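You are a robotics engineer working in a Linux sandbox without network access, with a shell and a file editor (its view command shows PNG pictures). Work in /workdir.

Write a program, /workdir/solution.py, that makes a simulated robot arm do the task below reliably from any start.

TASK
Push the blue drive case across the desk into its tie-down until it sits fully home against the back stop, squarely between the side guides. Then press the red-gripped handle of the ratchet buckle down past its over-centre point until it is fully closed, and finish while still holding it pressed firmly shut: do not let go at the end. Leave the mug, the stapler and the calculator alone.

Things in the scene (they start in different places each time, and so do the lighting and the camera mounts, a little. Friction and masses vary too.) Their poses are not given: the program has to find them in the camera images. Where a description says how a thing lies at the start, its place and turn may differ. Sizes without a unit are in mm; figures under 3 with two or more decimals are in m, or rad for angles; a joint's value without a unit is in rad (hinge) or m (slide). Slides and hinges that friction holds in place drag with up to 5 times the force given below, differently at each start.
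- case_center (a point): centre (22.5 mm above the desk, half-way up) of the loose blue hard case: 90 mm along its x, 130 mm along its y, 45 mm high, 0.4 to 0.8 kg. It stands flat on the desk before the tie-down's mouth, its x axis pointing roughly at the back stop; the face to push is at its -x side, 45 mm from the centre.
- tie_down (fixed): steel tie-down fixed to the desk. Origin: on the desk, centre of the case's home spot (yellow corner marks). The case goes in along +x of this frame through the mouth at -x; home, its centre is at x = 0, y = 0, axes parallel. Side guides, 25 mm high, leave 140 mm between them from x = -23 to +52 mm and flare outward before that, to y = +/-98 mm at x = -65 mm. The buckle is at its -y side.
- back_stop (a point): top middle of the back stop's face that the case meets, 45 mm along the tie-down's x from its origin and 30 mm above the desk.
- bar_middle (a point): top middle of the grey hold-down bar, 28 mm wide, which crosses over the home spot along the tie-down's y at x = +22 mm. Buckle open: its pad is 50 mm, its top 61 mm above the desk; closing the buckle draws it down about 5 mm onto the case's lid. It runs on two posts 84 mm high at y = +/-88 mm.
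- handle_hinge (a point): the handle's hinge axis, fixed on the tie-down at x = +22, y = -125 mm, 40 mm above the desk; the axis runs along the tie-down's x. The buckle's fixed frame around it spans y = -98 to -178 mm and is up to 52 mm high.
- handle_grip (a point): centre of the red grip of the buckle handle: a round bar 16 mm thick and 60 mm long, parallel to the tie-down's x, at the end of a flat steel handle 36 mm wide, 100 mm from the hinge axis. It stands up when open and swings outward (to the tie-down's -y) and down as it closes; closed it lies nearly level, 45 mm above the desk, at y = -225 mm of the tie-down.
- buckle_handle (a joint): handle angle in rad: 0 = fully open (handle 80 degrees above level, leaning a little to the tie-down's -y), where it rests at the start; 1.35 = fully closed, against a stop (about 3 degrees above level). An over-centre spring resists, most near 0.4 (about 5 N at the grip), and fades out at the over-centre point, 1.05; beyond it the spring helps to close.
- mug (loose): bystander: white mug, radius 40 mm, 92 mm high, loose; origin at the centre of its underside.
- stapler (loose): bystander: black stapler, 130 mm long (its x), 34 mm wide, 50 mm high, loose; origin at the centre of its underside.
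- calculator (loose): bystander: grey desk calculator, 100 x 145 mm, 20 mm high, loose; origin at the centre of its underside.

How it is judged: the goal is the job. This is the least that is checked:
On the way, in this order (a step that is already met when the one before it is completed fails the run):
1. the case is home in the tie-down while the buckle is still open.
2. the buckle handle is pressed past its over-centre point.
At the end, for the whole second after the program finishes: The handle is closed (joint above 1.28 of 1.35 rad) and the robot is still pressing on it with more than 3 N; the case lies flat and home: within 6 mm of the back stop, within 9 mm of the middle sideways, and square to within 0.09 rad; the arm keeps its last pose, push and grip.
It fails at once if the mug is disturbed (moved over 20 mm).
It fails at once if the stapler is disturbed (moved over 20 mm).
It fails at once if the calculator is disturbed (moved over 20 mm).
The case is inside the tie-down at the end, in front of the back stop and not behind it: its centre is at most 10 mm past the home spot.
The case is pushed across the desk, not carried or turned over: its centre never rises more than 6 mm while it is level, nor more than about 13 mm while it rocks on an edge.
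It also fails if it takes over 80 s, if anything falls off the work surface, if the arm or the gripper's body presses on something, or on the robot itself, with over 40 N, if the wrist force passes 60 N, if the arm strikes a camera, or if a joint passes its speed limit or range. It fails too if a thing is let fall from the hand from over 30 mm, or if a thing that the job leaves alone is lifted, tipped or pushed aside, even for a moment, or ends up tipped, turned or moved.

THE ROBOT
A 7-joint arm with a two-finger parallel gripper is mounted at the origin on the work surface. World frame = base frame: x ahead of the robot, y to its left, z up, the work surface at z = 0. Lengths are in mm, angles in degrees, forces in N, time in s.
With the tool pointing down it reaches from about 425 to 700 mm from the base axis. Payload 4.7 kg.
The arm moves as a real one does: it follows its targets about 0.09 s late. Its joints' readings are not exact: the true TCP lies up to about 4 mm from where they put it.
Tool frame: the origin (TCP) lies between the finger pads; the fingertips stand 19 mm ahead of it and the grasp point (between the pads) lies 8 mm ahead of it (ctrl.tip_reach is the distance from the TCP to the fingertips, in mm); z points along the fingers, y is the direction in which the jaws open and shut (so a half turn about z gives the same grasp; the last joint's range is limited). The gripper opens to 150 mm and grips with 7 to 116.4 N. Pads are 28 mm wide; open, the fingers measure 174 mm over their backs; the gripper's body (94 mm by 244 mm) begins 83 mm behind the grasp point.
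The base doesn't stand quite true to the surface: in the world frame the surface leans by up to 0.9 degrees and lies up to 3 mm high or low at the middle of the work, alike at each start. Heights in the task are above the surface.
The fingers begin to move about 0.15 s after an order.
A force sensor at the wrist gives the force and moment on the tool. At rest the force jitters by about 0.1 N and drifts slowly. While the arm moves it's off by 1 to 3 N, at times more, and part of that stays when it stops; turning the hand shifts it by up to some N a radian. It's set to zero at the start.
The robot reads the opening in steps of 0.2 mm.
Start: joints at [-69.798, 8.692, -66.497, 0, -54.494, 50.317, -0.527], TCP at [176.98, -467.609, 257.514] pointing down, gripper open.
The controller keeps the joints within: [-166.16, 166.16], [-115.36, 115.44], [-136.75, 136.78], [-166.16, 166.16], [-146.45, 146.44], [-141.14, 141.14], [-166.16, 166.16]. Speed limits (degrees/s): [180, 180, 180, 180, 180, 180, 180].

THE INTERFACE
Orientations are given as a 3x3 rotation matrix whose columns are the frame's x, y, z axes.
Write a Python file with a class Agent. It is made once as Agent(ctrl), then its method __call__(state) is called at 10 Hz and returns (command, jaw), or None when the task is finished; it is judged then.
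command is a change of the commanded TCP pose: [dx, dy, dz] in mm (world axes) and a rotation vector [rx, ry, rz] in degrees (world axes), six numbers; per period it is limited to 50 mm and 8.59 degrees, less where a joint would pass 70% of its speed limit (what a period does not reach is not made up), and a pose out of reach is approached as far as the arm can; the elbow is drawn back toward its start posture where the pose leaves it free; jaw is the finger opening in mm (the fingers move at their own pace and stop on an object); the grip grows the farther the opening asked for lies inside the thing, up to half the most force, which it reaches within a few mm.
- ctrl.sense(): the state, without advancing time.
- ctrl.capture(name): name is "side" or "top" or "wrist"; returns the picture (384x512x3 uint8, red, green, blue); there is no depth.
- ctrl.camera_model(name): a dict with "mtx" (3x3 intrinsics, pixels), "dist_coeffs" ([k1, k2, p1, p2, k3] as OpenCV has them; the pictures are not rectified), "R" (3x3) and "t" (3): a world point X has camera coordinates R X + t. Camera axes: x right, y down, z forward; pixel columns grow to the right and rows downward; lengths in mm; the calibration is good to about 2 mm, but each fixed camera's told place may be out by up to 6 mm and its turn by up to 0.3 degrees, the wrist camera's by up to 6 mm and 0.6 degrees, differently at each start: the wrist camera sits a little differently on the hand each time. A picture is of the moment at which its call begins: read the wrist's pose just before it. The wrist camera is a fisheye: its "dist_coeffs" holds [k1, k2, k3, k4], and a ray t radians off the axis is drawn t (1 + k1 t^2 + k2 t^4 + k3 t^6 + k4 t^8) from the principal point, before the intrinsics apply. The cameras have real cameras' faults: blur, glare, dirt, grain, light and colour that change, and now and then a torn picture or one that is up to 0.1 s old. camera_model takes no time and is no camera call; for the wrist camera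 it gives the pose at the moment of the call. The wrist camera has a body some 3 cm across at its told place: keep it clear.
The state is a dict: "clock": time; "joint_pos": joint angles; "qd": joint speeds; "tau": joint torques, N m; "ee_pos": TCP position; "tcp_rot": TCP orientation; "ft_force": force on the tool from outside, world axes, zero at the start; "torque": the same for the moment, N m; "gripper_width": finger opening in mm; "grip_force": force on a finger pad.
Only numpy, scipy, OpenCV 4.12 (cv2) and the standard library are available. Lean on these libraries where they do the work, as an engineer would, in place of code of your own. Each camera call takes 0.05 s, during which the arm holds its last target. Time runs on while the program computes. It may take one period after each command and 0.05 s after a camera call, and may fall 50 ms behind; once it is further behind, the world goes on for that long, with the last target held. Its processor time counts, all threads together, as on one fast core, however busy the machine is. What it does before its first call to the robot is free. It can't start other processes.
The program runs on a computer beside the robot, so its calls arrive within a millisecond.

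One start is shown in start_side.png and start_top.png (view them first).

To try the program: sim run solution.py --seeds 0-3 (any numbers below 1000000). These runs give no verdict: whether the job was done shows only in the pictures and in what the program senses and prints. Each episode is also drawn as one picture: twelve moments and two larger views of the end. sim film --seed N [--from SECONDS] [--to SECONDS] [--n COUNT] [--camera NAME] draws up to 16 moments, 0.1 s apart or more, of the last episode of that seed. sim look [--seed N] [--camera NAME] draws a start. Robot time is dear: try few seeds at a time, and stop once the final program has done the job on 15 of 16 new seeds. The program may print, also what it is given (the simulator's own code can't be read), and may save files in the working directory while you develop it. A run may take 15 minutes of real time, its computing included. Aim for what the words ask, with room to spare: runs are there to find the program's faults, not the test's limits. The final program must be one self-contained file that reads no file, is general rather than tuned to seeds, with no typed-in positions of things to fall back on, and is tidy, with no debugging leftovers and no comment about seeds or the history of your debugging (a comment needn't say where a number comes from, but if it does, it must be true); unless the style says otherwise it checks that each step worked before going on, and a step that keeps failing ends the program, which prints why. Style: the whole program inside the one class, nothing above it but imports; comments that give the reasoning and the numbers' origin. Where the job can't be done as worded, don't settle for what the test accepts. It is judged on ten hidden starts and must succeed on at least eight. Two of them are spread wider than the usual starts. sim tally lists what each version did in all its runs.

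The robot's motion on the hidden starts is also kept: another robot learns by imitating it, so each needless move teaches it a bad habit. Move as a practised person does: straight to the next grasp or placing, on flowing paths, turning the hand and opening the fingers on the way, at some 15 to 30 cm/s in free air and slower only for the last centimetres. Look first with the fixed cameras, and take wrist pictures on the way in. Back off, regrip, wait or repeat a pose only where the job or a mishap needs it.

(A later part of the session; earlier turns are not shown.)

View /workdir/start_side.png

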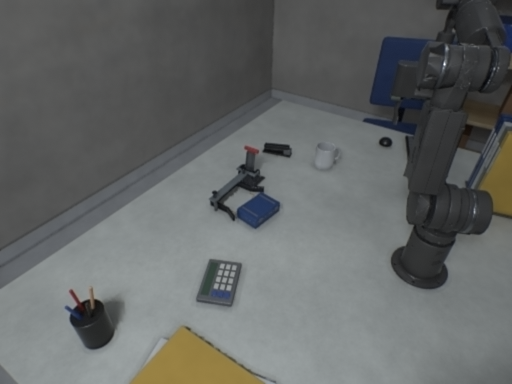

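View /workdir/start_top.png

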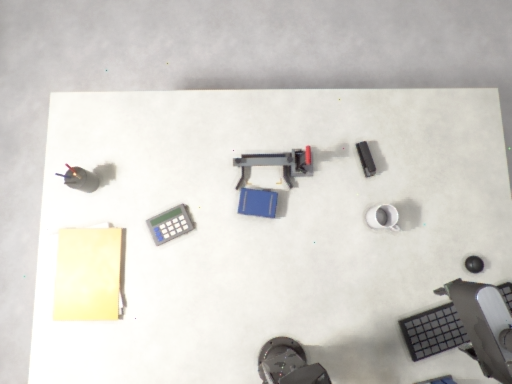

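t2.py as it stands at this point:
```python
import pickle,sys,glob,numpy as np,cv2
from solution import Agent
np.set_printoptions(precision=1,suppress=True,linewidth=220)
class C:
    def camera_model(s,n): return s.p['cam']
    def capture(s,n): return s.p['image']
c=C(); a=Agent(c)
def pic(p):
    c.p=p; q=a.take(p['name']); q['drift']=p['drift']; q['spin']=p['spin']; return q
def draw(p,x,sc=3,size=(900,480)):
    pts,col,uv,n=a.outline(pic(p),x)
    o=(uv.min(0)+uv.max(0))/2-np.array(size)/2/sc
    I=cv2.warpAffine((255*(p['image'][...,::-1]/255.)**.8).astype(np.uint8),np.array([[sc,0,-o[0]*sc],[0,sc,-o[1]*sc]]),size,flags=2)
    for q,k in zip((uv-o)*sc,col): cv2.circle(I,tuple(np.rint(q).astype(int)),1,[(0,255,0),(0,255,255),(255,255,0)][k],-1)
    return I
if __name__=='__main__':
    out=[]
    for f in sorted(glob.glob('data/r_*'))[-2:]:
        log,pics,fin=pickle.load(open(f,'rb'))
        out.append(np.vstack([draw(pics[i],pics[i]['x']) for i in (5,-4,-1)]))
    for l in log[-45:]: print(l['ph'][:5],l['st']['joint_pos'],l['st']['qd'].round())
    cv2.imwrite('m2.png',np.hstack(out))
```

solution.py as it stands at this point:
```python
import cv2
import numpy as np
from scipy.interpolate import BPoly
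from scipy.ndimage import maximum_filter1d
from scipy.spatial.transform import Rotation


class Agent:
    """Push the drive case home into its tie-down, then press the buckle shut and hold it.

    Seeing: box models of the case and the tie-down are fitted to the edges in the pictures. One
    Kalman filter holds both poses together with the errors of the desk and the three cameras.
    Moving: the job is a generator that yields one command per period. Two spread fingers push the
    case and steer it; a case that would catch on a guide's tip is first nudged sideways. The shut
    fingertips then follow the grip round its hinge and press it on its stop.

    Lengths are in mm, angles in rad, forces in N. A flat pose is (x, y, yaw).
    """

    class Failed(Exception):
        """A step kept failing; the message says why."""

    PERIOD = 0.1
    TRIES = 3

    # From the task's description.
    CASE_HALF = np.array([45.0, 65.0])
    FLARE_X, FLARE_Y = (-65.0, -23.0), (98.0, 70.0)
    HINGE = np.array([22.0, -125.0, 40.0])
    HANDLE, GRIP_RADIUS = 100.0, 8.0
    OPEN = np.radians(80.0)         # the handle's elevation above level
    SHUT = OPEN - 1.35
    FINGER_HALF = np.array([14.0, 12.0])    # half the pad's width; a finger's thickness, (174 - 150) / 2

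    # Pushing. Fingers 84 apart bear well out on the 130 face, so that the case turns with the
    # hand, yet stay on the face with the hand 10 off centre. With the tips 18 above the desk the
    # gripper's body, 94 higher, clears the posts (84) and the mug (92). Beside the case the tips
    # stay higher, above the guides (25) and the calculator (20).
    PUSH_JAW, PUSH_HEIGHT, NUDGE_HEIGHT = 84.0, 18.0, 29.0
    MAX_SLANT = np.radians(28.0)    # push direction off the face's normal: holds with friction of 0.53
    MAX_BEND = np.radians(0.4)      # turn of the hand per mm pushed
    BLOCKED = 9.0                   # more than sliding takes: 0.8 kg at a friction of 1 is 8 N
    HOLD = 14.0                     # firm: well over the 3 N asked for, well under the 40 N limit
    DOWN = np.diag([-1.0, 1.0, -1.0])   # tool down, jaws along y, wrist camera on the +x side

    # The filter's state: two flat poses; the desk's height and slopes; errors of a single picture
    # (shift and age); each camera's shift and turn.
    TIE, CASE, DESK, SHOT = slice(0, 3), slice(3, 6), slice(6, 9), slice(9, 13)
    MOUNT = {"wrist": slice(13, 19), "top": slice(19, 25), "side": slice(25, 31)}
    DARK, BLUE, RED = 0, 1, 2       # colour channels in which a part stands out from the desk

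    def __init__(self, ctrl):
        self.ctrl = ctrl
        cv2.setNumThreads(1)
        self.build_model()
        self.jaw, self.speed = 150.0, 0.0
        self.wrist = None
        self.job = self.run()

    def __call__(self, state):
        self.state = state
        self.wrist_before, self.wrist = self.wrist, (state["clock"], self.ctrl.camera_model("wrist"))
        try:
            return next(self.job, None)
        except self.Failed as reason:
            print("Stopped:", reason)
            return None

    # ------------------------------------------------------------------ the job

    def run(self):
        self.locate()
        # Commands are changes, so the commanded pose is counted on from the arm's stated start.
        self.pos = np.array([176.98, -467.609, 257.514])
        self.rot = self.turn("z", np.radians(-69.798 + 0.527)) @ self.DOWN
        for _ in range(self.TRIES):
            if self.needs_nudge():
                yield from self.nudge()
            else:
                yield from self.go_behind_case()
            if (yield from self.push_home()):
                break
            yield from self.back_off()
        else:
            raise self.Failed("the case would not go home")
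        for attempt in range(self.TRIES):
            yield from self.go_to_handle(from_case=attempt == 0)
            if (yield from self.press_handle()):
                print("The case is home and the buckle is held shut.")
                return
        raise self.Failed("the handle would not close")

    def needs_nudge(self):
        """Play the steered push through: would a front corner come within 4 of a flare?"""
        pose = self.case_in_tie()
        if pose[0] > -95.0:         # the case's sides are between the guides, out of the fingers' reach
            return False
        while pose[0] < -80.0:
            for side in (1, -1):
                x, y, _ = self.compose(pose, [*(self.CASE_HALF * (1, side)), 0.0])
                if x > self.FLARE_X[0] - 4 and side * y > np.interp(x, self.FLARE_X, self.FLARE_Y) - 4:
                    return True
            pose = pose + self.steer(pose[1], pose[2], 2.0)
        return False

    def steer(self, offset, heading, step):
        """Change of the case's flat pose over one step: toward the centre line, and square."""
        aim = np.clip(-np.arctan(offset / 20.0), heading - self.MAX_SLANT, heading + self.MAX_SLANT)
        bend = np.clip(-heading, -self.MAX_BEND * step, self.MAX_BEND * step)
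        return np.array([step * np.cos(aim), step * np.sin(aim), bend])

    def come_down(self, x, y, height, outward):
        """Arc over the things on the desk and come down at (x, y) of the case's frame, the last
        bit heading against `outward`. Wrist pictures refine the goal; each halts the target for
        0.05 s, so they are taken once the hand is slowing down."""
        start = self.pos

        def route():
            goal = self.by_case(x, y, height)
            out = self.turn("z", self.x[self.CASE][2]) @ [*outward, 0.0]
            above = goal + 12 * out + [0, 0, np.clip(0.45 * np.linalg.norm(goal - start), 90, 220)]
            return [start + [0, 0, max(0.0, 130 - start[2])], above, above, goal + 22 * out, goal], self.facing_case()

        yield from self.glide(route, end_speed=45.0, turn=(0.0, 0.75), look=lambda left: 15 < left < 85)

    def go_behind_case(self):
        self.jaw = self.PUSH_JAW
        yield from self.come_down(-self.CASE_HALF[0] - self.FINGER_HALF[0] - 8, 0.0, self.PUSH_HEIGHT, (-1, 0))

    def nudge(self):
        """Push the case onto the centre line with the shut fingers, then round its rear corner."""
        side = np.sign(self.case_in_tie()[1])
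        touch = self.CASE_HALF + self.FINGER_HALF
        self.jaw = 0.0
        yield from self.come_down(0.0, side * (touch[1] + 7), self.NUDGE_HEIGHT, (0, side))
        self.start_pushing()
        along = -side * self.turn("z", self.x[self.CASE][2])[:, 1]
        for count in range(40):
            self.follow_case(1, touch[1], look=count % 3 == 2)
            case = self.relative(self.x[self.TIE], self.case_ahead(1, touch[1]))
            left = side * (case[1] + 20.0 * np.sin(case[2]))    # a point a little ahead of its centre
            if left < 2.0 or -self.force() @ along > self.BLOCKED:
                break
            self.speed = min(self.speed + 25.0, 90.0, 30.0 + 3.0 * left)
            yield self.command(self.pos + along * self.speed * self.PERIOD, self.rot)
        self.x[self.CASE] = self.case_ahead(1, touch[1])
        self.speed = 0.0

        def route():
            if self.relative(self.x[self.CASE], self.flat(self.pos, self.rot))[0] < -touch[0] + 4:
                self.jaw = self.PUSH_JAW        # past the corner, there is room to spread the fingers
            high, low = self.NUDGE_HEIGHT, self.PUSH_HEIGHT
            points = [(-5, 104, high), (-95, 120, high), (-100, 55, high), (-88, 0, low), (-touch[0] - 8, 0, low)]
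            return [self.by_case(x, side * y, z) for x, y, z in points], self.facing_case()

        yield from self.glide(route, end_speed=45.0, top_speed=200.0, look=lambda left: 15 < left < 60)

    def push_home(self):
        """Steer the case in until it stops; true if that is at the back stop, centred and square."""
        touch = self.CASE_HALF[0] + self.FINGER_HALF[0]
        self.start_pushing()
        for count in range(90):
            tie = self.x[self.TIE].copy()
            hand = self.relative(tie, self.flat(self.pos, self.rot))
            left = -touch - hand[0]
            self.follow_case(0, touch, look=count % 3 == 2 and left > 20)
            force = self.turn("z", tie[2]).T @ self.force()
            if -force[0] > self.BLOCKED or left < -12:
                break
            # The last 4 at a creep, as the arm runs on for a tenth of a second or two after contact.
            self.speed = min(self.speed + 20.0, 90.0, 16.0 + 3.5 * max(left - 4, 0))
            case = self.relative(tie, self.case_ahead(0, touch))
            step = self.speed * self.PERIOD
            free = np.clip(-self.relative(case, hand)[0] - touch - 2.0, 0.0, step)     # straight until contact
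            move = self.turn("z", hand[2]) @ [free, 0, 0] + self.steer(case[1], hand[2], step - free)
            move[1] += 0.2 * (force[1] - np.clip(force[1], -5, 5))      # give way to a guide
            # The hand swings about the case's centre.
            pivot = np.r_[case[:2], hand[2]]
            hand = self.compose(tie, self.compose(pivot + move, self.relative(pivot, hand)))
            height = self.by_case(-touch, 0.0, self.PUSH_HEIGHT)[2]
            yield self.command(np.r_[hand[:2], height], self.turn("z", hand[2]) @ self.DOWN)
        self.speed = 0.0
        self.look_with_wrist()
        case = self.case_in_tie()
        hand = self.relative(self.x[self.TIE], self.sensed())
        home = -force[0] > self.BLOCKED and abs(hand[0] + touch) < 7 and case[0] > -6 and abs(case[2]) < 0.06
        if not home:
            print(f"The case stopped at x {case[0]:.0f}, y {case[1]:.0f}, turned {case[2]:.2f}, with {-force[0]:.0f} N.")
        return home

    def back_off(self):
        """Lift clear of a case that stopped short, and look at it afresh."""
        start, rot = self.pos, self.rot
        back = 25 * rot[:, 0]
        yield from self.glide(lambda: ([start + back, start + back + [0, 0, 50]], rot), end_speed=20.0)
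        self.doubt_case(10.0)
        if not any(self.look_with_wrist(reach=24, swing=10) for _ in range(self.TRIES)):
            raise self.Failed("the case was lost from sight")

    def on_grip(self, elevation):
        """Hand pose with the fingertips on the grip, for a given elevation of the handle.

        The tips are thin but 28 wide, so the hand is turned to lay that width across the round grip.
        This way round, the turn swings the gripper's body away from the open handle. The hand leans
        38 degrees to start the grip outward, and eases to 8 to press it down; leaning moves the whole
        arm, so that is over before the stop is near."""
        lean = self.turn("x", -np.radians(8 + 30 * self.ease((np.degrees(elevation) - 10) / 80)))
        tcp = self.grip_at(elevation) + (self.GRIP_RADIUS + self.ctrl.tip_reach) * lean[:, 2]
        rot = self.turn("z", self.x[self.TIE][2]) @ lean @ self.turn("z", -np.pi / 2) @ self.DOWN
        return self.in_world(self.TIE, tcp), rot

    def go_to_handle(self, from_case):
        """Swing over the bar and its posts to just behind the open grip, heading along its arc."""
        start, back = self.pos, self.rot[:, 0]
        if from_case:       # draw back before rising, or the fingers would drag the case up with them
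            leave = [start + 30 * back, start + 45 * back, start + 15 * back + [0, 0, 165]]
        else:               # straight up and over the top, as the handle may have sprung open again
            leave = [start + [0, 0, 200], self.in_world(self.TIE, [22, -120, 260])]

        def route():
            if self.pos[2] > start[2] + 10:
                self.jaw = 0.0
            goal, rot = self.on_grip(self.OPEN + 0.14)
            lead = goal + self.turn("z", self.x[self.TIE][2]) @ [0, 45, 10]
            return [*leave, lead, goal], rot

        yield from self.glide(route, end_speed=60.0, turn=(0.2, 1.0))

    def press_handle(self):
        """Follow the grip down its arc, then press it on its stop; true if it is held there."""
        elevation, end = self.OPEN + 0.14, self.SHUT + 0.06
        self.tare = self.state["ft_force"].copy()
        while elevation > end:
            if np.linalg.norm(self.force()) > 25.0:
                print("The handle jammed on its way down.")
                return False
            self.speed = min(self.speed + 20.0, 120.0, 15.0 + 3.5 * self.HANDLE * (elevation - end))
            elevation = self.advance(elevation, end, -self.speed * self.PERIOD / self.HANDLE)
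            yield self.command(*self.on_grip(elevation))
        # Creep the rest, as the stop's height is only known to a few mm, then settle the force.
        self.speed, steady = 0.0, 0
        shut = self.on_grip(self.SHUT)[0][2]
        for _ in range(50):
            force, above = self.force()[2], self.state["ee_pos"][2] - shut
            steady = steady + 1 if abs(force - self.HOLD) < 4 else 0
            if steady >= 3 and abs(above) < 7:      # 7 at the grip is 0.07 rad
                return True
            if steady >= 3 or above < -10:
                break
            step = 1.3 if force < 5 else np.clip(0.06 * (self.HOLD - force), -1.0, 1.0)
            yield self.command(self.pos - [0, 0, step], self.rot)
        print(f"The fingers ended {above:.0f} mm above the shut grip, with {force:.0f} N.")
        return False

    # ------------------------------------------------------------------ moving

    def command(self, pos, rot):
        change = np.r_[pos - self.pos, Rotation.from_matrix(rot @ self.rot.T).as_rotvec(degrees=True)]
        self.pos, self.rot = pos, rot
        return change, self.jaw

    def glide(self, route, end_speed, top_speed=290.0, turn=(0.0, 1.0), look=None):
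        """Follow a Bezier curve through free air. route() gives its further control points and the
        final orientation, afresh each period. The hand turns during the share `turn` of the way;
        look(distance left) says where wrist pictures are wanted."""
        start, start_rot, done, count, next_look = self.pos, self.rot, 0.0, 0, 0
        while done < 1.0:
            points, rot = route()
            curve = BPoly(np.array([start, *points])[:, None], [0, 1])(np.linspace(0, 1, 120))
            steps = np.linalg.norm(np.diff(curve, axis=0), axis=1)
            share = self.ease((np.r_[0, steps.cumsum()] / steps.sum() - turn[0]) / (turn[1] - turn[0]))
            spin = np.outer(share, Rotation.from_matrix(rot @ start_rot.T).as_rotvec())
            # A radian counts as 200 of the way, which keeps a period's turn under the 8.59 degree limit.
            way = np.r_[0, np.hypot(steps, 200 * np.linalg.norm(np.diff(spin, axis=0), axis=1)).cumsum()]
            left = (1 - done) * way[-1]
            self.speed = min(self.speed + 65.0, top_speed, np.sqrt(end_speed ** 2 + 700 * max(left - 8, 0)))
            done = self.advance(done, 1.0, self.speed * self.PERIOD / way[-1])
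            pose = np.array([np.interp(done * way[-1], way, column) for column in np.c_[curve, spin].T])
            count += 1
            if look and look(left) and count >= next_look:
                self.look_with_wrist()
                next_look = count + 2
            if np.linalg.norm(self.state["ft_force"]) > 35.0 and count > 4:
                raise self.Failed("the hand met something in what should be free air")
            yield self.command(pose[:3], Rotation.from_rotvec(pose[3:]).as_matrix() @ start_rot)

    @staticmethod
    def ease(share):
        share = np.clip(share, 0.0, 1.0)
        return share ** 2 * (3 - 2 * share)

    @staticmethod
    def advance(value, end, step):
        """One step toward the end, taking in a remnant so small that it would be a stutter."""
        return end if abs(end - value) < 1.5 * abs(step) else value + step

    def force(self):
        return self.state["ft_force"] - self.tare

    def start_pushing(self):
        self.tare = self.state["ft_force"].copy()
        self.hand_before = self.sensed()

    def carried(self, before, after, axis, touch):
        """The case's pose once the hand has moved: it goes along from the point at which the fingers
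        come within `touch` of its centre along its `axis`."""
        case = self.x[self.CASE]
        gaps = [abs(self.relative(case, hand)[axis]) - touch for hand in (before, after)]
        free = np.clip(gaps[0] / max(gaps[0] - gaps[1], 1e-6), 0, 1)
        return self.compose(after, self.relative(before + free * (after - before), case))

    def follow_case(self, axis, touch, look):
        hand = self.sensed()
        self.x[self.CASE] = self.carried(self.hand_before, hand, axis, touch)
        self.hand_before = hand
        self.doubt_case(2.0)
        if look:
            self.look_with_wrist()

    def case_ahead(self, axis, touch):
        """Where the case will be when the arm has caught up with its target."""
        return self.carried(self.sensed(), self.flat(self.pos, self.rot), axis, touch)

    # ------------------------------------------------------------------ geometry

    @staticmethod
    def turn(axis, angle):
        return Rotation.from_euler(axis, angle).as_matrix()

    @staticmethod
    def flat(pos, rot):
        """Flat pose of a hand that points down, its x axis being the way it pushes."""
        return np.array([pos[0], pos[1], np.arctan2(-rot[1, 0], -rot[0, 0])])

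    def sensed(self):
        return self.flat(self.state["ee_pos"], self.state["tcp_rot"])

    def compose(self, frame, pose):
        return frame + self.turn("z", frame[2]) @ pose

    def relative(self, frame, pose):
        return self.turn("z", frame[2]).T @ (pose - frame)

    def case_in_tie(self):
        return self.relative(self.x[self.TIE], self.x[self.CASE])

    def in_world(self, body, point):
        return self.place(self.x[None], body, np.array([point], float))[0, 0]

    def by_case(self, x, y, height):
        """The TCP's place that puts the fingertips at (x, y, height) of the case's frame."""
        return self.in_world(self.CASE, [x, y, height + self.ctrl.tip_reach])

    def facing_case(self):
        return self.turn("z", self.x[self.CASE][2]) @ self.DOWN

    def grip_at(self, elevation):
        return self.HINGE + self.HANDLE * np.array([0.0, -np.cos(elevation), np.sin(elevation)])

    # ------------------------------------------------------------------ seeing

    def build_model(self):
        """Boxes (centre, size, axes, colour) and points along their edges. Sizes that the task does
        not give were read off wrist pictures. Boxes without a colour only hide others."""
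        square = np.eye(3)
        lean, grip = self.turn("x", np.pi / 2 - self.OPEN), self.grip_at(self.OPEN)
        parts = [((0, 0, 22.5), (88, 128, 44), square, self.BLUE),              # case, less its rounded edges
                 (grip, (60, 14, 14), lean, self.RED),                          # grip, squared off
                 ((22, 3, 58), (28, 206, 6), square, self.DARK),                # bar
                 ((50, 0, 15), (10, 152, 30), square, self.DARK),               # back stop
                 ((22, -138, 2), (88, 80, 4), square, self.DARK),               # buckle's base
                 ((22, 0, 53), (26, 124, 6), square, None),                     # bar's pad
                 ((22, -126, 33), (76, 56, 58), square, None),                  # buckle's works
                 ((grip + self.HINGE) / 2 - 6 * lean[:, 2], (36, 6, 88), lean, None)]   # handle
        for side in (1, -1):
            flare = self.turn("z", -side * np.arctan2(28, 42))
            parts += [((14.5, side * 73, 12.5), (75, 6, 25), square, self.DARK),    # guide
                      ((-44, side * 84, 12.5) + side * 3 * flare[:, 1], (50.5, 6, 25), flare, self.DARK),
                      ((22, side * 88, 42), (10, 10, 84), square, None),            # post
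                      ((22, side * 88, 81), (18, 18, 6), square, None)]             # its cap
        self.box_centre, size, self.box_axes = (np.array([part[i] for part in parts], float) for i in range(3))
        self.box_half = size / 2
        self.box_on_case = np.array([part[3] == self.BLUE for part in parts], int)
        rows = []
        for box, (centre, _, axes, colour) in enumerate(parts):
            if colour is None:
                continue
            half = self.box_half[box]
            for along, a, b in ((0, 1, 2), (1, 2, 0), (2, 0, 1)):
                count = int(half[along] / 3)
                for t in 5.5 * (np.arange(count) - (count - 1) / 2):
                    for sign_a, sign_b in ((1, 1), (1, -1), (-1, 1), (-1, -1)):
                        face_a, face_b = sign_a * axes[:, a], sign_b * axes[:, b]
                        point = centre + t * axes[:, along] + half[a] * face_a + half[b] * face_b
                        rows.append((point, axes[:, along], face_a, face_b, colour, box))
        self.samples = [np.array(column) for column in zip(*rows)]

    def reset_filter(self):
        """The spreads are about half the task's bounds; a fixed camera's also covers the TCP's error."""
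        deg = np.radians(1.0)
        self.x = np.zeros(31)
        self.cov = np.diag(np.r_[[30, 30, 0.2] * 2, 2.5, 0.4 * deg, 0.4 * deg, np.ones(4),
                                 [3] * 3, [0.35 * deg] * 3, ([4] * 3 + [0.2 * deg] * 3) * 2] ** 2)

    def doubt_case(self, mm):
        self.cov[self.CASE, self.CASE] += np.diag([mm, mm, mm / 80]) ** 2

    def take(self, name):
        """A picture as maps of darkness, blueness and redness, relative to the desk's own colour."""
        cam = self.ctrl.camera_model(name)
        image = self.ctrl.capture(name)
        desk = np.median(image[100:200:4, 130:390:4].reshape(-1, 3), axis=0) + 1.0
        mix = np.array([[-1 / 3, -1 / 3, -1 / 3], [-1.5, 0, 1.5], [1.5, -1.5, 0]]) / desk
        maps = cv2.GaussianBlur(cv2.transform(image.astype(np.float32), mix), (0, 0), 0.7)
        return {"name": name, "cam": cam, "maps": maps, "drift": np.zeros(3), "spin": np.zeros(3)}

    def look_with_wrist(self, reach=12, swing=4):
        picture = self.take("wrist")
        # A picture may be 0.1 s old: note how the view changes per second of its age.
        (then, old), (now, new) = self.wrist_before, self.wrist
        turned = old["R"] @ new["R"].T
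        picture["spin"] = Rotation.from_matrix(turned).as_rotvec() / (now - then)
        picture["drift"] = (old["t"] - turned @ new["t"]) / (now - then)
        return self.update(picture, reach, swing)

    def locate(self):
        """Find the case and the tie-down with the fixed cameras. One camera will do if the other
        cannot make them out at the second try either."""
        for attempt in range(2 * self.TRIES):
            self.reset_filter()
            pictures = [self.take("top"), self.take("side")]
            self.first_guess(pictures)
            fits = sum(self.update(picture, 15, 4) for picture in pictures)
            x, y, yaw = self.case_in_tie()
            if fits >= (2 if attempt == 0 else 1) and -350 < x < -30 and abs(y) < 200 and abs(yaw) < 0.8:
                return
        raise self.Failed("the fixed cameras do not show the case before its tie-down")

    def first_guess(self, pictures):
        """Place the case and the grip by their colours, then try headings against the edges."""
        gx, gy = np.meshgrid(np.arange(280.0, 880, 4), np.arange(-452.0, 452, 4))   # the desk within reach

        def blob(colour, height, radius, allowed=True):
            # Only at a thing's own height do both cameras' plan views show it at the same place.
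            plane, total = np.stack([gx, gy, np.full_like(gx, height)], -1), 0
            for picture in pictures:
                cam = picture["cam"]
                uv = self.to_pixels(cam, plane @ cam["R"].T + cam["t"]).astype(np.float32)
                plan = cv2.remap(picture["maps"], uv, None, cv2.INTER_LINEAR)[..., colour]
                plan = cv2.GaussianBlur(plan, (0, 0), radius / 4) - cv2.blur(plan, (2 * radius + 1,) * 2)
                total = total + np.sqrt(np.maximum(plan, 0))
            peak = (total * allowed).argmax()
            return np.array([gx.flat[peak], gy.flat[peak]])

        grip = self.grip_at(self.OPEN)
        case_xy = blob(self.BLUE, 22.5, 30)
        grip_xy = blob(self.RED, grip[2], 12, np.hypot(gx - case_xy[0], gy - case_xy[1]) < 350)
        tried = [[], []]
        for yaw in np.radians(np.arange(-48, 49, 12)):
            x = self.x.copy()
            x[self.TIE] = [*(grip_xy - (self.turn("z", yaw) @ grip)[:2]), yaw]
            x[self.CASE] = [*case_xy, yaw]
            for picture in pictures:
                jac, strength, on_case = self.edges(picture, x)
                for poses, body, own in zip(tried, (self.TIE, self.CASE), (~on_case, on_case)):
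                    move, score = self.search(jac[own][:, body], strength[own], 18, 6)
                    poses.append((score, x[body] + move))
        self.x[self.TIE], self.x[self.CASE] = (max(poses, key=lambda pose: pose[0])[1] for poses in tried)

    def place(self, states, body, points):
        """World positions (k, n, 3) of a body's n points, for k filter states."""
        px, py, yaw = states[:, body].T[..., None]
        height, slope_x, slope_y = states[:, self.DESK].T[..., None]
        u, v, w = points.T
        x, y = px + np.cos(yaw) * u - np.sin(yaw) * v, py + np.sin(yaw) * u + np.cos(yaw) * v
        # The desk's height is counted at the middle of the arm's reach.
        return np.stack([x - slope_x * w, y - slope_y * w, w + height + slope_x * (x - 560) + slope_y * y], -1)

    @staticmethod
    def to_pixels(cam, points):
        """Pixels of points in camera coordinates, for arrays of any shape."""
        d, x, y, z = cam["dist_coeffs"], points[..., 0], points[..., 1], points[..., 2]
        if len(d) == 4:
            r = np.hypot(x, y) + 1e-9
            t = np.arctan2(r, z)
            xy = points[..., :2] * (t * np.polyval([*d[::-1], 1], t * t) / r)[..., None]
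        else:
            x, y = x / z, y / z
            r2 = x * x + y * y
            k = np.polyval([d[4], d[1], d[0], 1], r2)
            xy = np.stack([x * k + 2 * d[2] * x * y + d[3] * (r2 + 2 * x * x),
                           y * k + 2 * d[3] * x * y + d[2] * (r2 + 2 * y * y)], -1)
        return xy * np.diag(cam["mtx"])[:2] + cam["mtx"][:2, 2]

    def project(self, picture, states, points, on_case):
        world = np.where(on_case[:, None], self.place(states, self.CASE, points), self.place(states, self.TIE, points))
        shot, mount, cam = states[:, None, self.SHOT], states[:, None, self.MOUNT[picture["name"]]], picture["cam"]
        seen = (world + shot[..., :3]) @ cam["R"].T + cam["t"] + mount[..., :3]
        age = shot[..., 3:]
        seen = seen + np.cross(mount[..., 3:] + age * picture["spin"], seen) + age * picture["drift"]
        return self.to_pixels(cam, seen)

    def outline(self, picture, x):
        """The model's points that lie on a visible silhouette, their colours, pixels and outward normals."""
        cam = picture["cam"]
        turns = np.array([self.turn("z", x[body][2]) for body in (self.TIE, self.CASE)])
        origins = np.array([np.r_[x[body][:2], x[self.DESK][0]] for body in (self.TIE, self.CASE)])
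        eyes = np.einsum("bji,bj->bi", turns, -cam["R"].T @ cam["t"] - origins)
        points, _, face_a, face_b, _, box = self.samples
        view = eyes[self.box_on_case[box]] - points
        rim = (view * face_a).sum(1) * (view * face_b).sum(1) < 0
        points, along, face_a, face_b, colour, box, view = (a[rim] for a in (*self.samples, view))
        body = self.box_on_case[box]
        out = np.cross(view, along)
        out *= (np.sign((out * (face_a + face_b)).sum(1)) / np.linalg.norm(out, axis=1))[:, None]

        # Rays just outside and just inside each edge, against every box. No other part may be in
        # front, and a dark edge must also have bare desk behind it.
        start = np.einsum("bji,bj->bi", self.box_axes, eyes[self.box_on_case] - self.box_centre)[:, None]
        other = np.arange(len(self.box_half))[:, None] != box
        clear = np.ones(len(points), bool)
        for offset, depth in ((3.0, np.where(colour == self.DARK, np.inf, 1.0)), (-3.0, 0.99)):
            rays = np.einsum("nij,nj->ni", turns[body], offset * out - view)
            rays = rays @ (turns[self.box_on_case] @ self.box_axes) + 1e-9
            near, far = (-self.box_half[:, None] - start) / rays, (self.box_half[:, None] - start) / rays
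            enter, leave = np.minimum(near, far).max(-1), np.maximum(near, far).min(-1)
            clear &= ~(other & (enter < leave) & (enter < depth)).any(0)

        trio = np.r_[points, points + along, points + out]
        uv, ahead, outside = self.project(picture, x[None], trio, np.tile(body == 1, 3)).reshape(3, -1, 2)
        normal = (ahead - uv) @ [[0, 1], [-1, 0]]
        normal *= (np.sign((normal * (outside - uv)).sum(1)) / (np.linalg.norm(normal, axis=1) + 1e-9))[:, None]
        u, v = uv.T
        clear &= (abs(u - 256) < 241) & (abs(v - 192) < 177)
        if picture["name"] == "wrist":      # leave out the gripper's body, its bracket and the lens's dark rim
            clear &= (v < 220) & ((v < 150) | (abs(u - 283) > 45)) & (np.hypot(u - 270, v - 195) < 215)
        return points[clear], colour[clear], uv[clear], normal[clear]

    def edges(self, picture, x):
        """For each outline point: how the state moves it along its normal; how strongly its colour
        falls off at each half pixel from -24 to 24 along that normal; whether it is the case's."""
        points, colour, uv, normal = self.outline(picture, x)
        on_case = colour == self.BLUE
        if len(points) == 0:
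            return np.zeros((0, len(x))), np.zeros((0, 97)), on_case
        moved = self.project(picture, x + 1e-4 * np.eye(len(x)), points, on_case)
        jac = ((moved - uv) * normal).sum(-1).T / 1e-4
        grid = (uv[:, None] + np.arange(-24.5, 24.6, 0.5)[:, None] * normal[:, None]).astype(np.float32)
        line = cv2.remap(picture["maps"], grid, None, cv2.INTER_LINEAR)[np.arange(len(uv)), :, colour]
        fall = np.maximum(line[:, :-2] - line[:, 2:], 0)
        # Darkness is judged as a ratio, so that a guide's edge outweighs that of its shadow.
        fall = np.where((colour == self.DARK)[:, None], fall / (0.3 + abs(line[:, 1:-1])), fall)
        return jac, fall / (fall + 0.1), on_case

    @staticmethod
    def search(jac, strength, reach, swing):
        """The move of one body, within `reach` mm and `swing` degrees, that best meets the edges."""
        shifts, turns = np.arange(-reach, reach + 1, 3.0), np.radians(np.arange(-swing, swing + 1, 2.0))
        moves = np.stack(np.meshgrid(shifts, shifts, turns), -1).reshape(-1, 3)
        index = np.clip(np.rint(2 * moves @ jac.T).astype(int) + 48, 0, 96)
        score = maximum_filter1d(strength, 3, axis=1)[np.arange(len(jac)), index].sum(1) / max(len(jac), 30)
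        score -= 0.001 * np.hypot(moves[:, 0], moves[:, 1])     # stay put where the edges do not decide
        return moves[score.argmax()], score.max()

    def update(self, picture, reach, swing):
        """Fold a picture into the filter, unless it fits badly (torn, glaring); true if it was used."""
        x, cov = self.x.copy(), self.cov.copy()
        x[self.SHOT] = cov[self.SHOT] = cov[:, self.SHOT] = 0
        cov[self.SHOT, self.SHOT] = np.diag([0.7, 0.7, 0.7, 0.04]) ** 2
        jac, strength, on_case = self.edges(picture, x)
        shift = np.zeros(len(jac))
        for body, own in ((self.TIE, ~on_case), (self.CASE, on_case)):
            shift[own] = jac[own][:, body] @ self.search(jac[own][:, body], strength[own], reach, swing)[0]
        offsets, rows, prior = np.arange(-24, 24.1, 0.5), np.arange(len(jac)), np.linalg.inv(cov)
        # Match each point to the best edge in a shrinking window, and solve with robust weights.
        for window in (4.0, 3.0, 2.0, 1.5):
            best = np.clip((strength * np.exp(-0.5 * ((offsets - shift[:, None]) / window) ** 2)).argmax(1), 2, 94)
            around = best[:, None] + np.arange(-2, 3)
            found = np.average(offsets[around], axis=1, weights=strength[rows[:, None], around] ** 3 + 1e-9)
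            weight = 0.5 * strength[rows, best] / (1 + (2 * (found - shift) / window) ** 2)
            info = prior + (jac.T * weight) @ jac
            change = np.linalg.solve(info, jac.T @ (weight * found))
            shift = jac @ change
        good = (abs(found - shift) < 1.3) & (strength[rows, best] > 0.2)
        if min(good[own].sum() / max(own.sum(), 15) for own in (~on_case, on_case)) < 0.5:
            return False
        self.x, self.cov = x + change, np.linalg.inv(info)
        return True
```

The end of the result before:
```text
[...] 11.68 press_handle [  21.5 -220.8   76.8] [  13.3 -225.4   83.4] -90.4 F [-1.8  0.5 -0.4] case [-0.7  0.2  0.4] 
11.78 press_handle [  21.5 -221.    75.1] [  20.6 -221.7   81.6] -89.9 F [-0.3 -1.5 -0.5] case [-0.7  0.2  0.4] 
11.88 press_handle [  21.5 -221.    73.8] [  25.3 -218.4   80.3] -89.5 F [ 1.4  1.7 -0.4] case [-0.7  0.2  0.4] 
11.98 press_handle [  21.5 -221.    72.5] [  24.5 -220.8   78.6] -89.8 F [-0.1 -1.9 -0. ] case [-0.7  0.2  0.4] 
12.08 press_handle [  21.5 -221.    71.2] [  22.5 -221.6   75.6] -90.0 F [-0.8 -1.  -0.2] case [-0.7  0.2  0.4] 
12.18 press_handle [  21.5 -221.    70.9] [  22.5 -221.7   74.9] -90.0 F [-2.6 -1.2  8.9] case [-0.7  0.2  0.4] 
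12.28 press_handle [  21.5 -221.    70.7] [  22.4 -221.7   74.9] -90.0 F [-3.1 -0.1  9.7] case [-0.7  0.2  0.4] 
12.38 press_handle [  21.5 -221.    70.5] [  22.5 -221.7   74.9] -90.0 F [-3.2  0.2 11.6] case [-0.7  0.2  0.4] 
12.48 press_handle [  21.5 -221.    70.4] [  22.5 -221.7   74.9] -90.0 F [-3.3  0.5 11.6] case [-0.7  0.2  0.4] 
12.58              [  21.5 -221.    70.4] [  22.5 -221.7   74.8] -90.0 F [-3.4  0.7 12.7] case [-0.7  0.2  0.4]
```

```bash
cd /workdir; python3 - <<'E'
s=open('solution.py').read()
def R(a,b):
    global s
    assert s.count(a)==1,a
    s=s.replace(a,b)
R("""            if (yield from self.push_home()):
                break
            yield from self.back_off()
        else:
            raise self.Failed("the case would not go home")
        for attempt in range(self.TRIES):
            yield from self.go_to_handle(from_case=attempt == 0)
            if (yield from self.press_handle()):
                print("The case is home and the buckle is held shut.")
                return
""","""            if not self.needs_nudge() and (yield from self.push_home()):
                break
            yield from self.back_off()
        else:
            raise self.Failed("the case would not go home")
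        for attempt in range(self.TRIES):
            yield from self.go_to_handle(from_case=attempt == 0)
            if (yield from self.press_handle()):
                return
""")
R('''would a front corner come within 4 of a flare?"""
        pose = self.case_in_tie()
        if pose[0] > -95.0:         # the case's sides are between the guides, out of the fingers' reach
            return False
        while pose[0] < -80.0:
''','''would a front corner come within 4 of a guide's tip or of
        the outer part of its flare? Farther in, a flare only helps the case along."""
        pose = self.case_in_tie()
        if pose[0] > -85.0 or abs(pose[1]) < 12.0:      # already in the mouth, or nothing to gain
            return False
        while pose[0] < -60.0:
''')
R("if x > self.FLARE_X[0] - 4 and side","if self.FLARE_X[0] - 4 < x < -40 and side")
R("""            if -force[0] > self.BLOCKED or left < -12:
                break
            # The last 4 at a creep, as the arm runs on for a tenth of a second or two after contact.
            self.speed = min(self.speed + 20.0, 90.0, 16.0 + 3.5 * max(left - 4, 0))
""","""            if -force[0] > self.BLOCKED or left < -16:
                break
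            # The last 2 at a creep, as the arm runs on for a tenth of a second or two after contact.
            self.speed = min(self.speed + 20.0, 80.0, 18.0 + 3.5 * max(left - 2, 0))
""")
R("""            self.follow_case(0, touch, look=count % 3 == 2 and left > 20)
            force = self.turn("z", tie[2]).T @ self.force()
            if -force[0] > self.BLOCKED or left < -16:
                break
""","""            force = self.turn("z", tie[2]).T @ self.force()
            blocked = -force[0] > self.BLOCKED
            self.follow_case(0, touch, look=count % 3 == 2 and left > 20 and not blocked)
            if blocked or left < -16:
                break
""")
R("""        self.look_with_wrist()
        case = self.case_in_tie()
        hand = self.relative(self.x[self.TIE], self.sensed())
        home = -force[0] > self.BLOCKED and abs(hand[0] + touch) < 7 and case[0] > -6 and abs(case[2]) < 0.06
        if not home:
            print(f"The case stopped at x {case[0]:.0f}, y {case[1]:.0f}, turned {case[2]:.2f}, with {-force[0]:.0f} N.")
        return home
""","""        home = blocked and abs(self.relative(tie, self.sensed())[0] + touch) < 7
        if home:        # by feel; now by eye. A jammed case gets no picture, as the force is still rising.
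            self.look_with_wrist()
        x, y, yaw = self.case_in_tie()
        home = home and x > -6 and abs(y) < 8 and abs(yaw) < 0.06
        print(f"Case {'home' if home else 'not home'}: x {x:.1f}, y {y:.1f} mm, {yaw:.3f} rad, at {-force[0]:.0f} N.")
        return home
""")
R('''        """Lift clear of a case that stopped short, and look at it afresh."""
        start, rot = self.pos, self.rot
        back = 25 * rot[:, 0]
''','''        """Let off at once, lift clear of a case that stopped short, and look at it afresh."""
        rot, self.speed = self.rot, 0.0
        yield self.command(self.state["ee_pos"] + 4 * rot[:, 0], rot)
        start, back = self.pos, 20 * rot[:, 0]
''')
R("""        self.speed, steady = 0.0, 0
        shut = self.on_grip(self.SHUT)[0][2]
""","""        self.speed, steady = 0.0, 0
        shut = self.on_grip(self.SHUT)[0][2]
""")
R("""            if steady >= 3 and abs(above) < 7:      # 7 at the grip is 0.07 rad
                return True
            if steady >= 3 or above < -10:
""","""            if steady >= 3 or above < -10:
""")
R("""        print(f"The fingers ended {above:.0f} mm above the shut grip, with {force:.0f} N.")
        return False
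""","""        held = steady >= 3 and abs(above) < 7       # 7 at the grip is the 0.07 rad the handle may lack
        print(f"Buckle {'held shut' if held else 'not shut'}: {force:.0f} N, {above:.1f} mm above the expected stop.")
        return held
""")
R("""        elevation, end = self.OPEN + 0.14, self.SHUT + 0.06""","""        elevation, end = self.BEHIND, self.SHUT + 0.07""")
R("self.on_grip(self.OPEN + 0.14)","self.on_grip(self.BEHIND)")
R("""    SHUT = OPEN - 1.35
""","""    SHUT = OPEN - 1.35
    BEHIND = OPEN + 0.14            # where the fingertips join the grip's arc, 14 short of touching
""")
open('solution.py','w').write(s)
E
cat > faults.py <<'E'

_B2=Agent
class Agent(_B2):
    nb=0; nh=0
    def needs_nudge(s): return s.nb>0 and super().needs_nudge()
    def back_off(s):
        s.nb+=1; yield from super().back_off()
    def go_to_handle(s,from_case):
        s.nh+=1; yield from super().go_to_handle(from_case)
    def on_grip(s,e):
        p,R=super().on_grip(e)
        return (p+s.turn('z',s.x[2])@[-55,0,0] if s.nh==1 else p),R
E
python3 fake.py | grep -v "^[0-9]" | grep minz; cat solution.py devtail.py faults.py > devf.py; sim run devf.py --seeds 35-35; python3 ana.py 1 v | cut -c1-170 | awk 'NR<60'
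cat > t3.py <<'E'
import pickle,glob,cv2,numpy as np
from t2 import *
cam=pickle.load(open(sorted(glob.glob('data/p_*'))[0],'rb'))['top'][0]
for i in range(5,50):
    im=cv2.imread(f'pics/look_{i}.png')[...,::-1].copy()
    p=pic(dict(name='top',cam=cam,image=im,drift=np.zeros(3),spin=np.zeros(3)))
    a.reset_filter(); a.cov[25-6:22,19:22]*=9; a.first_guess([p]); ok=a.update(p,15,4); print(i-4,ok,a.x[:3]*[1,1,57.3],a.case_in_tie()*[1,1,57.3],a.needs_nudge())
E
python3 t3.py
```

```text
(660, 10, -12) (-117, 41, 8) [('nudge', 0), ('push_home', 55), ('go_to_handle', 74), ('press_handle', 94)] 116 minz 230 rot 7.7
(570, -60, 2) (-120, 15, 0) [('go_behind_case', 0), ('push_home', 28), ('go_to_handle', 48), ('press_handle', 68)] 90 minz 221 rot 7.7
(570, -60, 2) (-120, 20, 0) [('go_behind_case', 0), ('push_home', 28), ('go_to_handle', 49), ('press_handle', 69)] 91 minz 221 rot 7.7
(570, -60, 2) (-120, 25, 0) [('go_behind_case', 0), ('push_home', 28), ('go_to_handle', 49), ('press_handle', 69)] 91 minz 222 rot 7.7
(570, -60, 2) (-130, 25, 0) [('go_behind_case', 0), ('push_home', 28), ('go_to_handle', 50), ('press_handle', 70)] 92 minz 221 rot 7.7
(570, -60, 2) (-121, 25, -15) [('go_behind_case', 0), ('push_home', 28), ('go_to_handle', 49), ('press_handle', 69)] 91 minz 220 rot 7.7
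(570, -60, 2) (-121, -25, -15) [('go_behind_case', 0), ('push_home', 27), ('go_to_handle', 48), ('press_handle', 68)] 90 minz 225 rot 7.7
(570, -60, 2) (-133, -12, -16) [('go_behind_case', 0), ('push_home', 27), ('go_to_handle', 49), ('press_handle', 69)] 91 minz 225 rot 7.7
(570, -60, 2) (-120, -40, 20) [('go_behind_case', 0), ('push_home', 28), ('go_to_handle', 50), ('press_handle', 70)] 92 minz 211 rot 7.7
seed 35: ran (20.63 s, 0.08 s of it while the program computed)
  peaks (forces smoothed over 0.04 s; joint_speed as a share of its limit): {'wrist_N': 17.61, 'joint_speed': 0.57}
  printed:
    Case not home: x -107.4, y -32.8 mm, -0.004 rad, at 10 N.
    Case home: x -0.3, y 0.3 mm, 0.011 rad, at 11 N.
    Buckle not shut: -0 N, -10.2 mm above the expected stop.
    Buckle held shut: 12 N, 4.6 mm above the expected stop.
    580_-33
seed 35 drawn, picture: /workdir/pics/film_14_35.png
1 run
1799219298_580_-33.pkl start [-133.8  -51.8   14.5] end [-0.3  0.3  0.7] tip [  22.6 -224.8   56.7] F [-1.9 -1.5 11.7] latF 1.3 rej 0 / 18
     [('go_behind_case', 0.0), ('push_home', 3.1), ('back_off', 4.0), ('nudge', 4.9), ('push_home', 8.3), ('go_to_handle', 10.8), ('press_handle', 12.8), ('go_to_handle',
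0.00 go_behind_ca [-469.  -346.3  257.2] [-470.2 -346.1  248.4] -79.5 F [0. 0. 0.] case [-133.8  -51.8   14.5] (True, array([-1.9,  1.3, -0.2]), np.float64(0.0))
0.28 go_behind_ca [-460.3 -336.9  256.7] [-469.8 -346.1  248.8] -79.6 F [-0.  -0.3  0.7] case [-133.8  -51.8   14.5] 
0.38 go_behind_ca [-447.9 -323.3  255.8] [-469.  -343.9  252.2] -79.9 F [ 0.1 -1.7  4.7] case [-133.8  -51.8   14.5] 
0.48 go_behind_ca [-432.5 -306.6  254.6] [-463.  -334.6  253.9] -79.4 F [-1.6 -0.6  2.8] case [-133.8  -51.8   14.5] 
0.58 go_behind_ca [-416.9 -289.6  253.2] [-445.  -319.7  254.2] -76.8 F [-2.5 -1.3  2.5] case [-133.8  -51.8   14.5] 
0.68 go_behind_ca [-402.5 -274.   251.7] [-427.6 -302.4  253.5] -72.7 F [-0.2  0.1  3.2] case [-133.8  -51.8   14.5] 
2.08 go_behind_ca [-226.1  -81.   154.1] [-246.2  -99.8  192.9] 10.9 F [ 0.9 -0.7  3.6] case [-133.8  -51.8   14.5] 
2.18 go_behind_ca [-218.6  -72.9  127.4] [-233.4  -86.3  174.5] 13.8 F [ 0.9 -1.   5.3] case [-133.8  -51.8   14.5] 
2.28 go_behind_ca [-214.1  -68.7  103. ] [-223.4  -75.1  150.6] 14.8 F [ 0.8 -0.8  3.7] case [-133.8  -51.8   14.5] 
2.38 go_behind_ca [-211.2  -66.4   82. ] [-217.   -67.5  124.6] 15.0 F [2.  0.5 3.1] case [-133.1  -51.4   15. ] (True, array([-1. , -1.9,  0.6]), np.float64(0.01))
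2.53 go_behind_ca [-210.   -67.5   64.4] [-215.   -62.6   99.8] 14.7 F [-1.1  0.5  6.3] case [-133.1  -51.4   15. ] 
2.63 go_behind_ca [-207.6  -66.7   51.1] [-208.4  -64.6   80. ] 14.7 F [1.2 1.5 3.1] case [-132.6  -51.3   15. ] (True, array([0.1, 0.2, 0.1]), np.float64(0.01))
2.78 go_behind_ca [-204.9  -65.9   42. ] [-211.   -63.7   61.8] 14.8 F [-1.4  2.1  7. ] case [-132.6  -51.3   15. ] 
2.88 go_behind_ca [-202.7  -65.3   37.9] [-206.3  -66.2   49.6] 14.7 F [ 0.9 -0.2  2.1] case [-132.6  -51.3   15. ] 
2.98 go_behind_ca [-199.8  -64.5   36.1] [-203.6  -66.1   41.6] 14.7 F [ 0.5 -0.3  2.1] case [-132.6  -51.3   15. ] 
3.08 push_home    [-193.7  -62.5   36.1] [-201.9  -65.3   37.6] 14.7 F [0. 0. 0.] case [-132.6  -51.3   15. ] 
3.18 push_home    [-188.5  -53.8   36.1] [-199.9  -63.5   34.3] 14.6 F [ 0.4 -0.5 -0. ] case [-132.6  -51.3   15. ] 
3.28 push_home    [-182.7  -45.5   35.3] [-197.5  -60.    32.3] 13.1 F [-1.   0.6 -0.7] case [-132.1  -51.5   15.1] (True, array([ 0.4, -0.2,  0.1]), np.float64(0.01))
3.43 push_home    [-176.4  -37.4   35.3] [-191.2  -54.    32.4] 9.8 F [ 0.1 -0.8  0.8] case [-129.8  -50.6   14. ] 
3.53 push_home    [-169.7  -29.8   35.3] [-187.7  -45.7   31.7] 6.9 F [-0.5 -0.   0. ] case [-126.   -45.4   11. ] 
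3.63 push_home    [-162.5  -23.8   35.1] [-183.1  -37.4   31.6] 2.9 F [-1.7 -1.3  0.6] case [-124.5  -45.7    4.2] (True, array([-2.5, -5.3, -2.9]), np.float64(0.0))
3.78 push_home    [-155.4  -20.1   35.2] [-174.5  -27.8   31.6] 0.2 F [-1.   0.3  0.8] case [-116.2  -38.7    1.4] 
3.88 push_home    [-148.4  -16.4   35.2] [-168.7  -23.7   31.4] -1.1 F [-1.9 -0.5  0.2] case [-110.6  -35.8    0.1] 
3.98 back_off/bac [-169.4  -20.3   31.6] [-165.4  -20.3   31.6] -1.5 F [-10.3   2.4   5.9] case [-107.4  -32.8   -0.2] 
4.08 back_off/bac [-175.7  -20.2   33. ] [-165.5  -19.6   31.5] -1.2 F [-5.6  1.6  4.1] case [-107.4  -32.8   -0.2] 
4.18 back_off/bac [-183.9  -20.2   42.8] [-168.5  -21.2   31.8] -0.8 F [ 2.   3.9 -0.1] case [-107.4  -32.8   -0.2] 
4.28 back_off/bac [-187.8  -20.2   57.2] [-174.3  -22.8   35.1] -0.6 F [ 0.  -0.8 -2.9] case [-107.4  -32.8   -0.2] 
4.38 back_off/bac [-189.   -20.2   68.1] [-181.3  -22.4   46.1] -0.5 F [-0.1 -0.5 -0.4] case [-107.4  -32.8   -0.2] 
4.48 back_off/bac [-189.3  -20.2   74.6] [-189.8  -19.9   56.3] -0.4 F [ 0.1 -0.  -1.2] case [-107.4  -32.8   -0.2] 
4.58 back_off/bac [-189.3  -20.2   76.6] [-193.6  -18.6   66.3] -0.4 F [-0.3  0.8 -0.5] case [-107.4  -32.8   -0.2] 
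4.68 back_off/bac [-189.4  -20.2   78.6] [-190.   -20.3   73.4] -0.3 F [0.  0.2 0.8] case [-107.4  -32.8   -0.2] 
4.78 back_off/bac [-189.4  -20.2   81.6] [-188.5  -21.    76. ] -0.3 F [ 0.4 -0.2 -0.2] case [-107.4  -32.8   -0.2] 
4.88 nudge/come_d [-188.5  -21.5   89.9] [-189.5  -20.6   78.4] -0.3 F [ 0.1  0.3 -0.5] case [-106.6  -34.2   -2.8] (True, array([ 1.4, -1.4, -2.5]), np.float64(-0.0))
5.03 nudge/come_d [-183.4  -28.8  101.8] [-189.8  -20.7   83.2] -0.3 F [ 0.3 -0.  -2.3] case [-106.6  -34.2   -2.8] 
5.13 nudge/come_d [-172.9  -43.7  113. ] [-190.3  -21.3   92.8] -0.2 F [-2.7  1.4 -2.8] case [-106.6  -34.2   -2.8] 
5.23 nudge/come_d [-157.8  -65.5  121.2] [-180.5  -27.2  106.8] 0.2 F [3.1 6.3 1. ] case [-106.6  -34.2   -2.8] 
5.33 nudge/come_d [-141.5  -89.2  123.2] [-171.   -42.7  117.5] -0.2 F [-1.1  2.8 -0. ] case [-106.6  -34.2   -2.8] 
5.43 nudge/come_d [-127.3 -110.1  115.7] [-154.9  -64.7  124.7] -0.9 F [1.2 0.3 1.6] case [-106.6  -34.2   -2.8] 
5.53 nudge/come_d [-119.  -122.5   98.6] [-137.8  -88.2  124.8] -1.6 F [ 0.1 -0.6  1.5] case [-107.1  -34.2   -2.7] (True, array([ 0.1, -0.7,  0.2]), np.float64(0.0))
5.68 nudge/come_d [-115.6 -127.    80.3] [-127.9 -113.   115.4] -2.8 F [-4.3  3.1  3.8] case [-107.1  -34.2   -2.7] 
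5.78 nudge/come_d [-114.6 -126.6   65.2] [-120.4 -122.8   97.8] -2.9 F [ 1.3 -0.1 -3. ] case [-107.6  -34.2   -2.7] (True, array([-0.4, -0.4,  0.1]), np.float64(-0.0))
5.93 nudge/come_d [-114.4 -124.2   54.2] [-112.7 -129.3   83.1] -2.8 F [0.7 0.2 3.1] case [-107.6  -34.2   -2.7] 
6.03 nudge/come_d [-114.2 -120.5   48.5] [-113.  -127.6   67.4] -2.8 F [ 0.4 -0.3 -1.3] case [-107.6  -34.2   -2.7] 
6.13 nudge/come_d [-114.  -116.    46.6] [-115.8 -124.2   55.5] -2.9 F [-0.2  0.5 -1.5] case [-107.6  -34.2   -2.7] 
6.23 nudge        [-113.7 -109.    46.6] [-115.4 -121.1   49.6] -2.9 F [0. 0. 0.] case [-107.6  -34.2   -2.7] 
6.33 nudge        [-113.2 -100.    46.6] [-114.3 -115.6   45.6] -2.9 F [ 0.5 -0.1  0.1] case [-107.6  -34.2   -2.7] 
6.43 nudge        [-112.8  -91.    46.6] [-113.2 -108.1   44.3] -2.9 F [-0.5  2.1  0.8] case [-114.7  -36.4   -4. ] (True, array([-6.2, -5.2, -1.2]), np.float64(0.03))
6.58 nudge        [-112.3  -82.1   46.6] [-111.5  -98.1   45.5] -2.9 F [ 1.4 -0.3 -0.5] case [-113.   -26.5   -4. ] 
6.68 nudge        [-112.   -75.5   46.6] [-111.9  -90.    46.1] -3.0 F [ 0.3 -1.7 -1.6] case [-113.3  -18.4   -4.1] 
6.78 nudge        [-111.8  -70.7   46.6] [-111.6  -80.5   46.4] -2.8 F [ 0.  -0.3 -1.2] case [-114.3   -9.8   -4. ] (True, array([-0.7, -1.5, -0. ]), np.float64(0.04))
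6.93 nudge/glide  [-115.5  -75.9   46.6] [-109.8  -70.6   46.7] -2.4 F [ 1.  -0.3 -0.6] case [-114.5    0.    -4. ] 
7.03 nudge/glide  [-125.8  -83.8   46.4] [-110.5  -67.6   46.8] -2.3 F [0.3 2.5 0.5] case [-114.5    0.    -4. ] 
7.13 nudge/glide  [-144.1  -90.2   46.2] [-115.8  -73.8   46.7] -2.3 F [2.1 1.1 0.8] case [-114.5    0.    -4. ] 
7.23 nudge/glide  [-164.   -90.4   45.8] [-128.6  -82.8   46.5] -2.6 F [ 2.   1.  -0.2] case [-114.5    0.    -4. ] 
7.33 nudge/glide  [-182.7  -83.6   45.1] [-148.2  -89.7   46.3] -3.0 F [1.  1.1 0. ] case [-114.5    0.    -4. ] 
7.43 nudge/glide  [-196.8  -69.8   43.9] [-170.8  -93.7   46. ] -3.7 F [-0.2 -1.9  0.9] case [-114.5    0.    -4. ] 
7.53 nudge/glide  [-204.2  -51.4   42.3] [-187.8  -84.5   45.5] -3.7 F [-1.4 -1.3 -0.3] case [-114.5    0.    -4. ] 
1 True [571.3  27.7  11. ] [-126.6   -7.4   -2.6] False
2 True [575.5 143.2 -10.6] [-119.3   24.8  -15.1] False
3 True [594.  -93.    0.3] [-131.5   -6.   -11.8] False
4 True [639.3  43.6 -10.8] [-118.9  -13.   -12.1] False
5 True [632.6  25.   -4.9] [-132.7  -11.9  -15.9] False
6 True [642.2   3.3  -4.1] [-111.8   12.9   -5.7] False
7 True [628.8 180.3  -8.1] [-126.7   39.2   11.1] True
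8 True [598.2 150.1   3.7] [-114.   -14.4   -2.6] False
9 True [651.  138.5   7.3] [-115.7   42.3   13.5] True
10 True [672.3  -9.4 -10.5] [-122.2  -36.1   11.2] True
11 True [628.8 -20.4 -10.6] [-129.3   41.6  -13.9] True
12 True [514.2 217.9  -8.6] [-124.3  -27.5  -12.5] False
13 True [585.6 104.5  -5. ] [-132.6   46.4  -16.9] True
14 True [583.1 126.    6.2] [-119.2    3.5    7.3] False
15 True [667.8  15.  -12.6] [-117.8  -38.    -4.8] True
16 True [581.7 -10.2  -2. ] [-114.6   -9.3    2.4] False
17 True [577.  -32.2  -4.6] [-131.6  -11.1    4.4] False
18 True [660.6  90.  -11.6] [-112.     6.3    3.2] False
19 True [625.4  23.  -11. ] [-125.3   19.2    1.3] False
20 True [677.3  93.4  -0.5] [-123.3  -43.5   17.9] True
21 True [567.6 120.5  -0.4] [-116.8   10.    -9.8] False
22 True [600.6  92.7   3.8] [-123.4   50.1   10.9] True
23 True [596.7  99.7 -11.5] [-118.2   34.3   -9.4] True
24 True [547.8 100.3  -1.6] [-121.4    8.7  -13.6] False
25 True [633.8  35.5  -1.7] [-132.3  -30.6    9.8] False
26 True [573.6  47.8   3.1] [-115.1    3.8  -11.4] False
27 True [640.3 -15.4  -5.9] [-110.    27.9  -10.5] False
28 True [531.6 140.9 -12. ] [-131.6  -17.3   16.1] False
29 True [636.4 -26.8  -4.2] [-132.1  -46.1   -4.7] True
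30 True [510.7 146.9   3.1] [-116.9   36.6  -13.6] True
31 True [547.3  71.7  -2.6] [-117.   -46.8  -10.7] True
32 True [591.6  36.2  -3.2] [-119.3   48.3    3.7] True
33 True [584.1 -10.   -7.9] [-122.9  -14.5    3. ] False
34 True [555.7 149.3   1.4] [-121.1   26.9   14.3] True
35 True [579.1 -47.9  10.3] [-134.   -52.2   14.8] True
36 True [630.8  10.1  -3.7] [-117.9    0.7   12.9] False
37 True [593.3 125.5   5.5] [-126.7   -3.6  -15.3] False
38 True [558.6  33.4   1. ] [-111.6  -47.4    1.1] True
39 True [632.6  -5.9  -5.5] [-118.6   24.7   -8.2] False
40 True [599.6  44.7 -10. ] [-118.2   42.8   -5.4] True
41 True [627.5 138.5   6.8] [-114.2  -14.9    4.1] False
42 True [622.1  56.4   2.1] [-131.    46.2    9.9] True
43 True [548.1 -31.4   6.3] [-122.3  -26.8   -7.6] False
44 True [551.7  72.4  11.8] [-130.4   35.1   -5.4] False
45 True [604.9 -65.5   6.6] [-123.8   27.9    3.7] False
```

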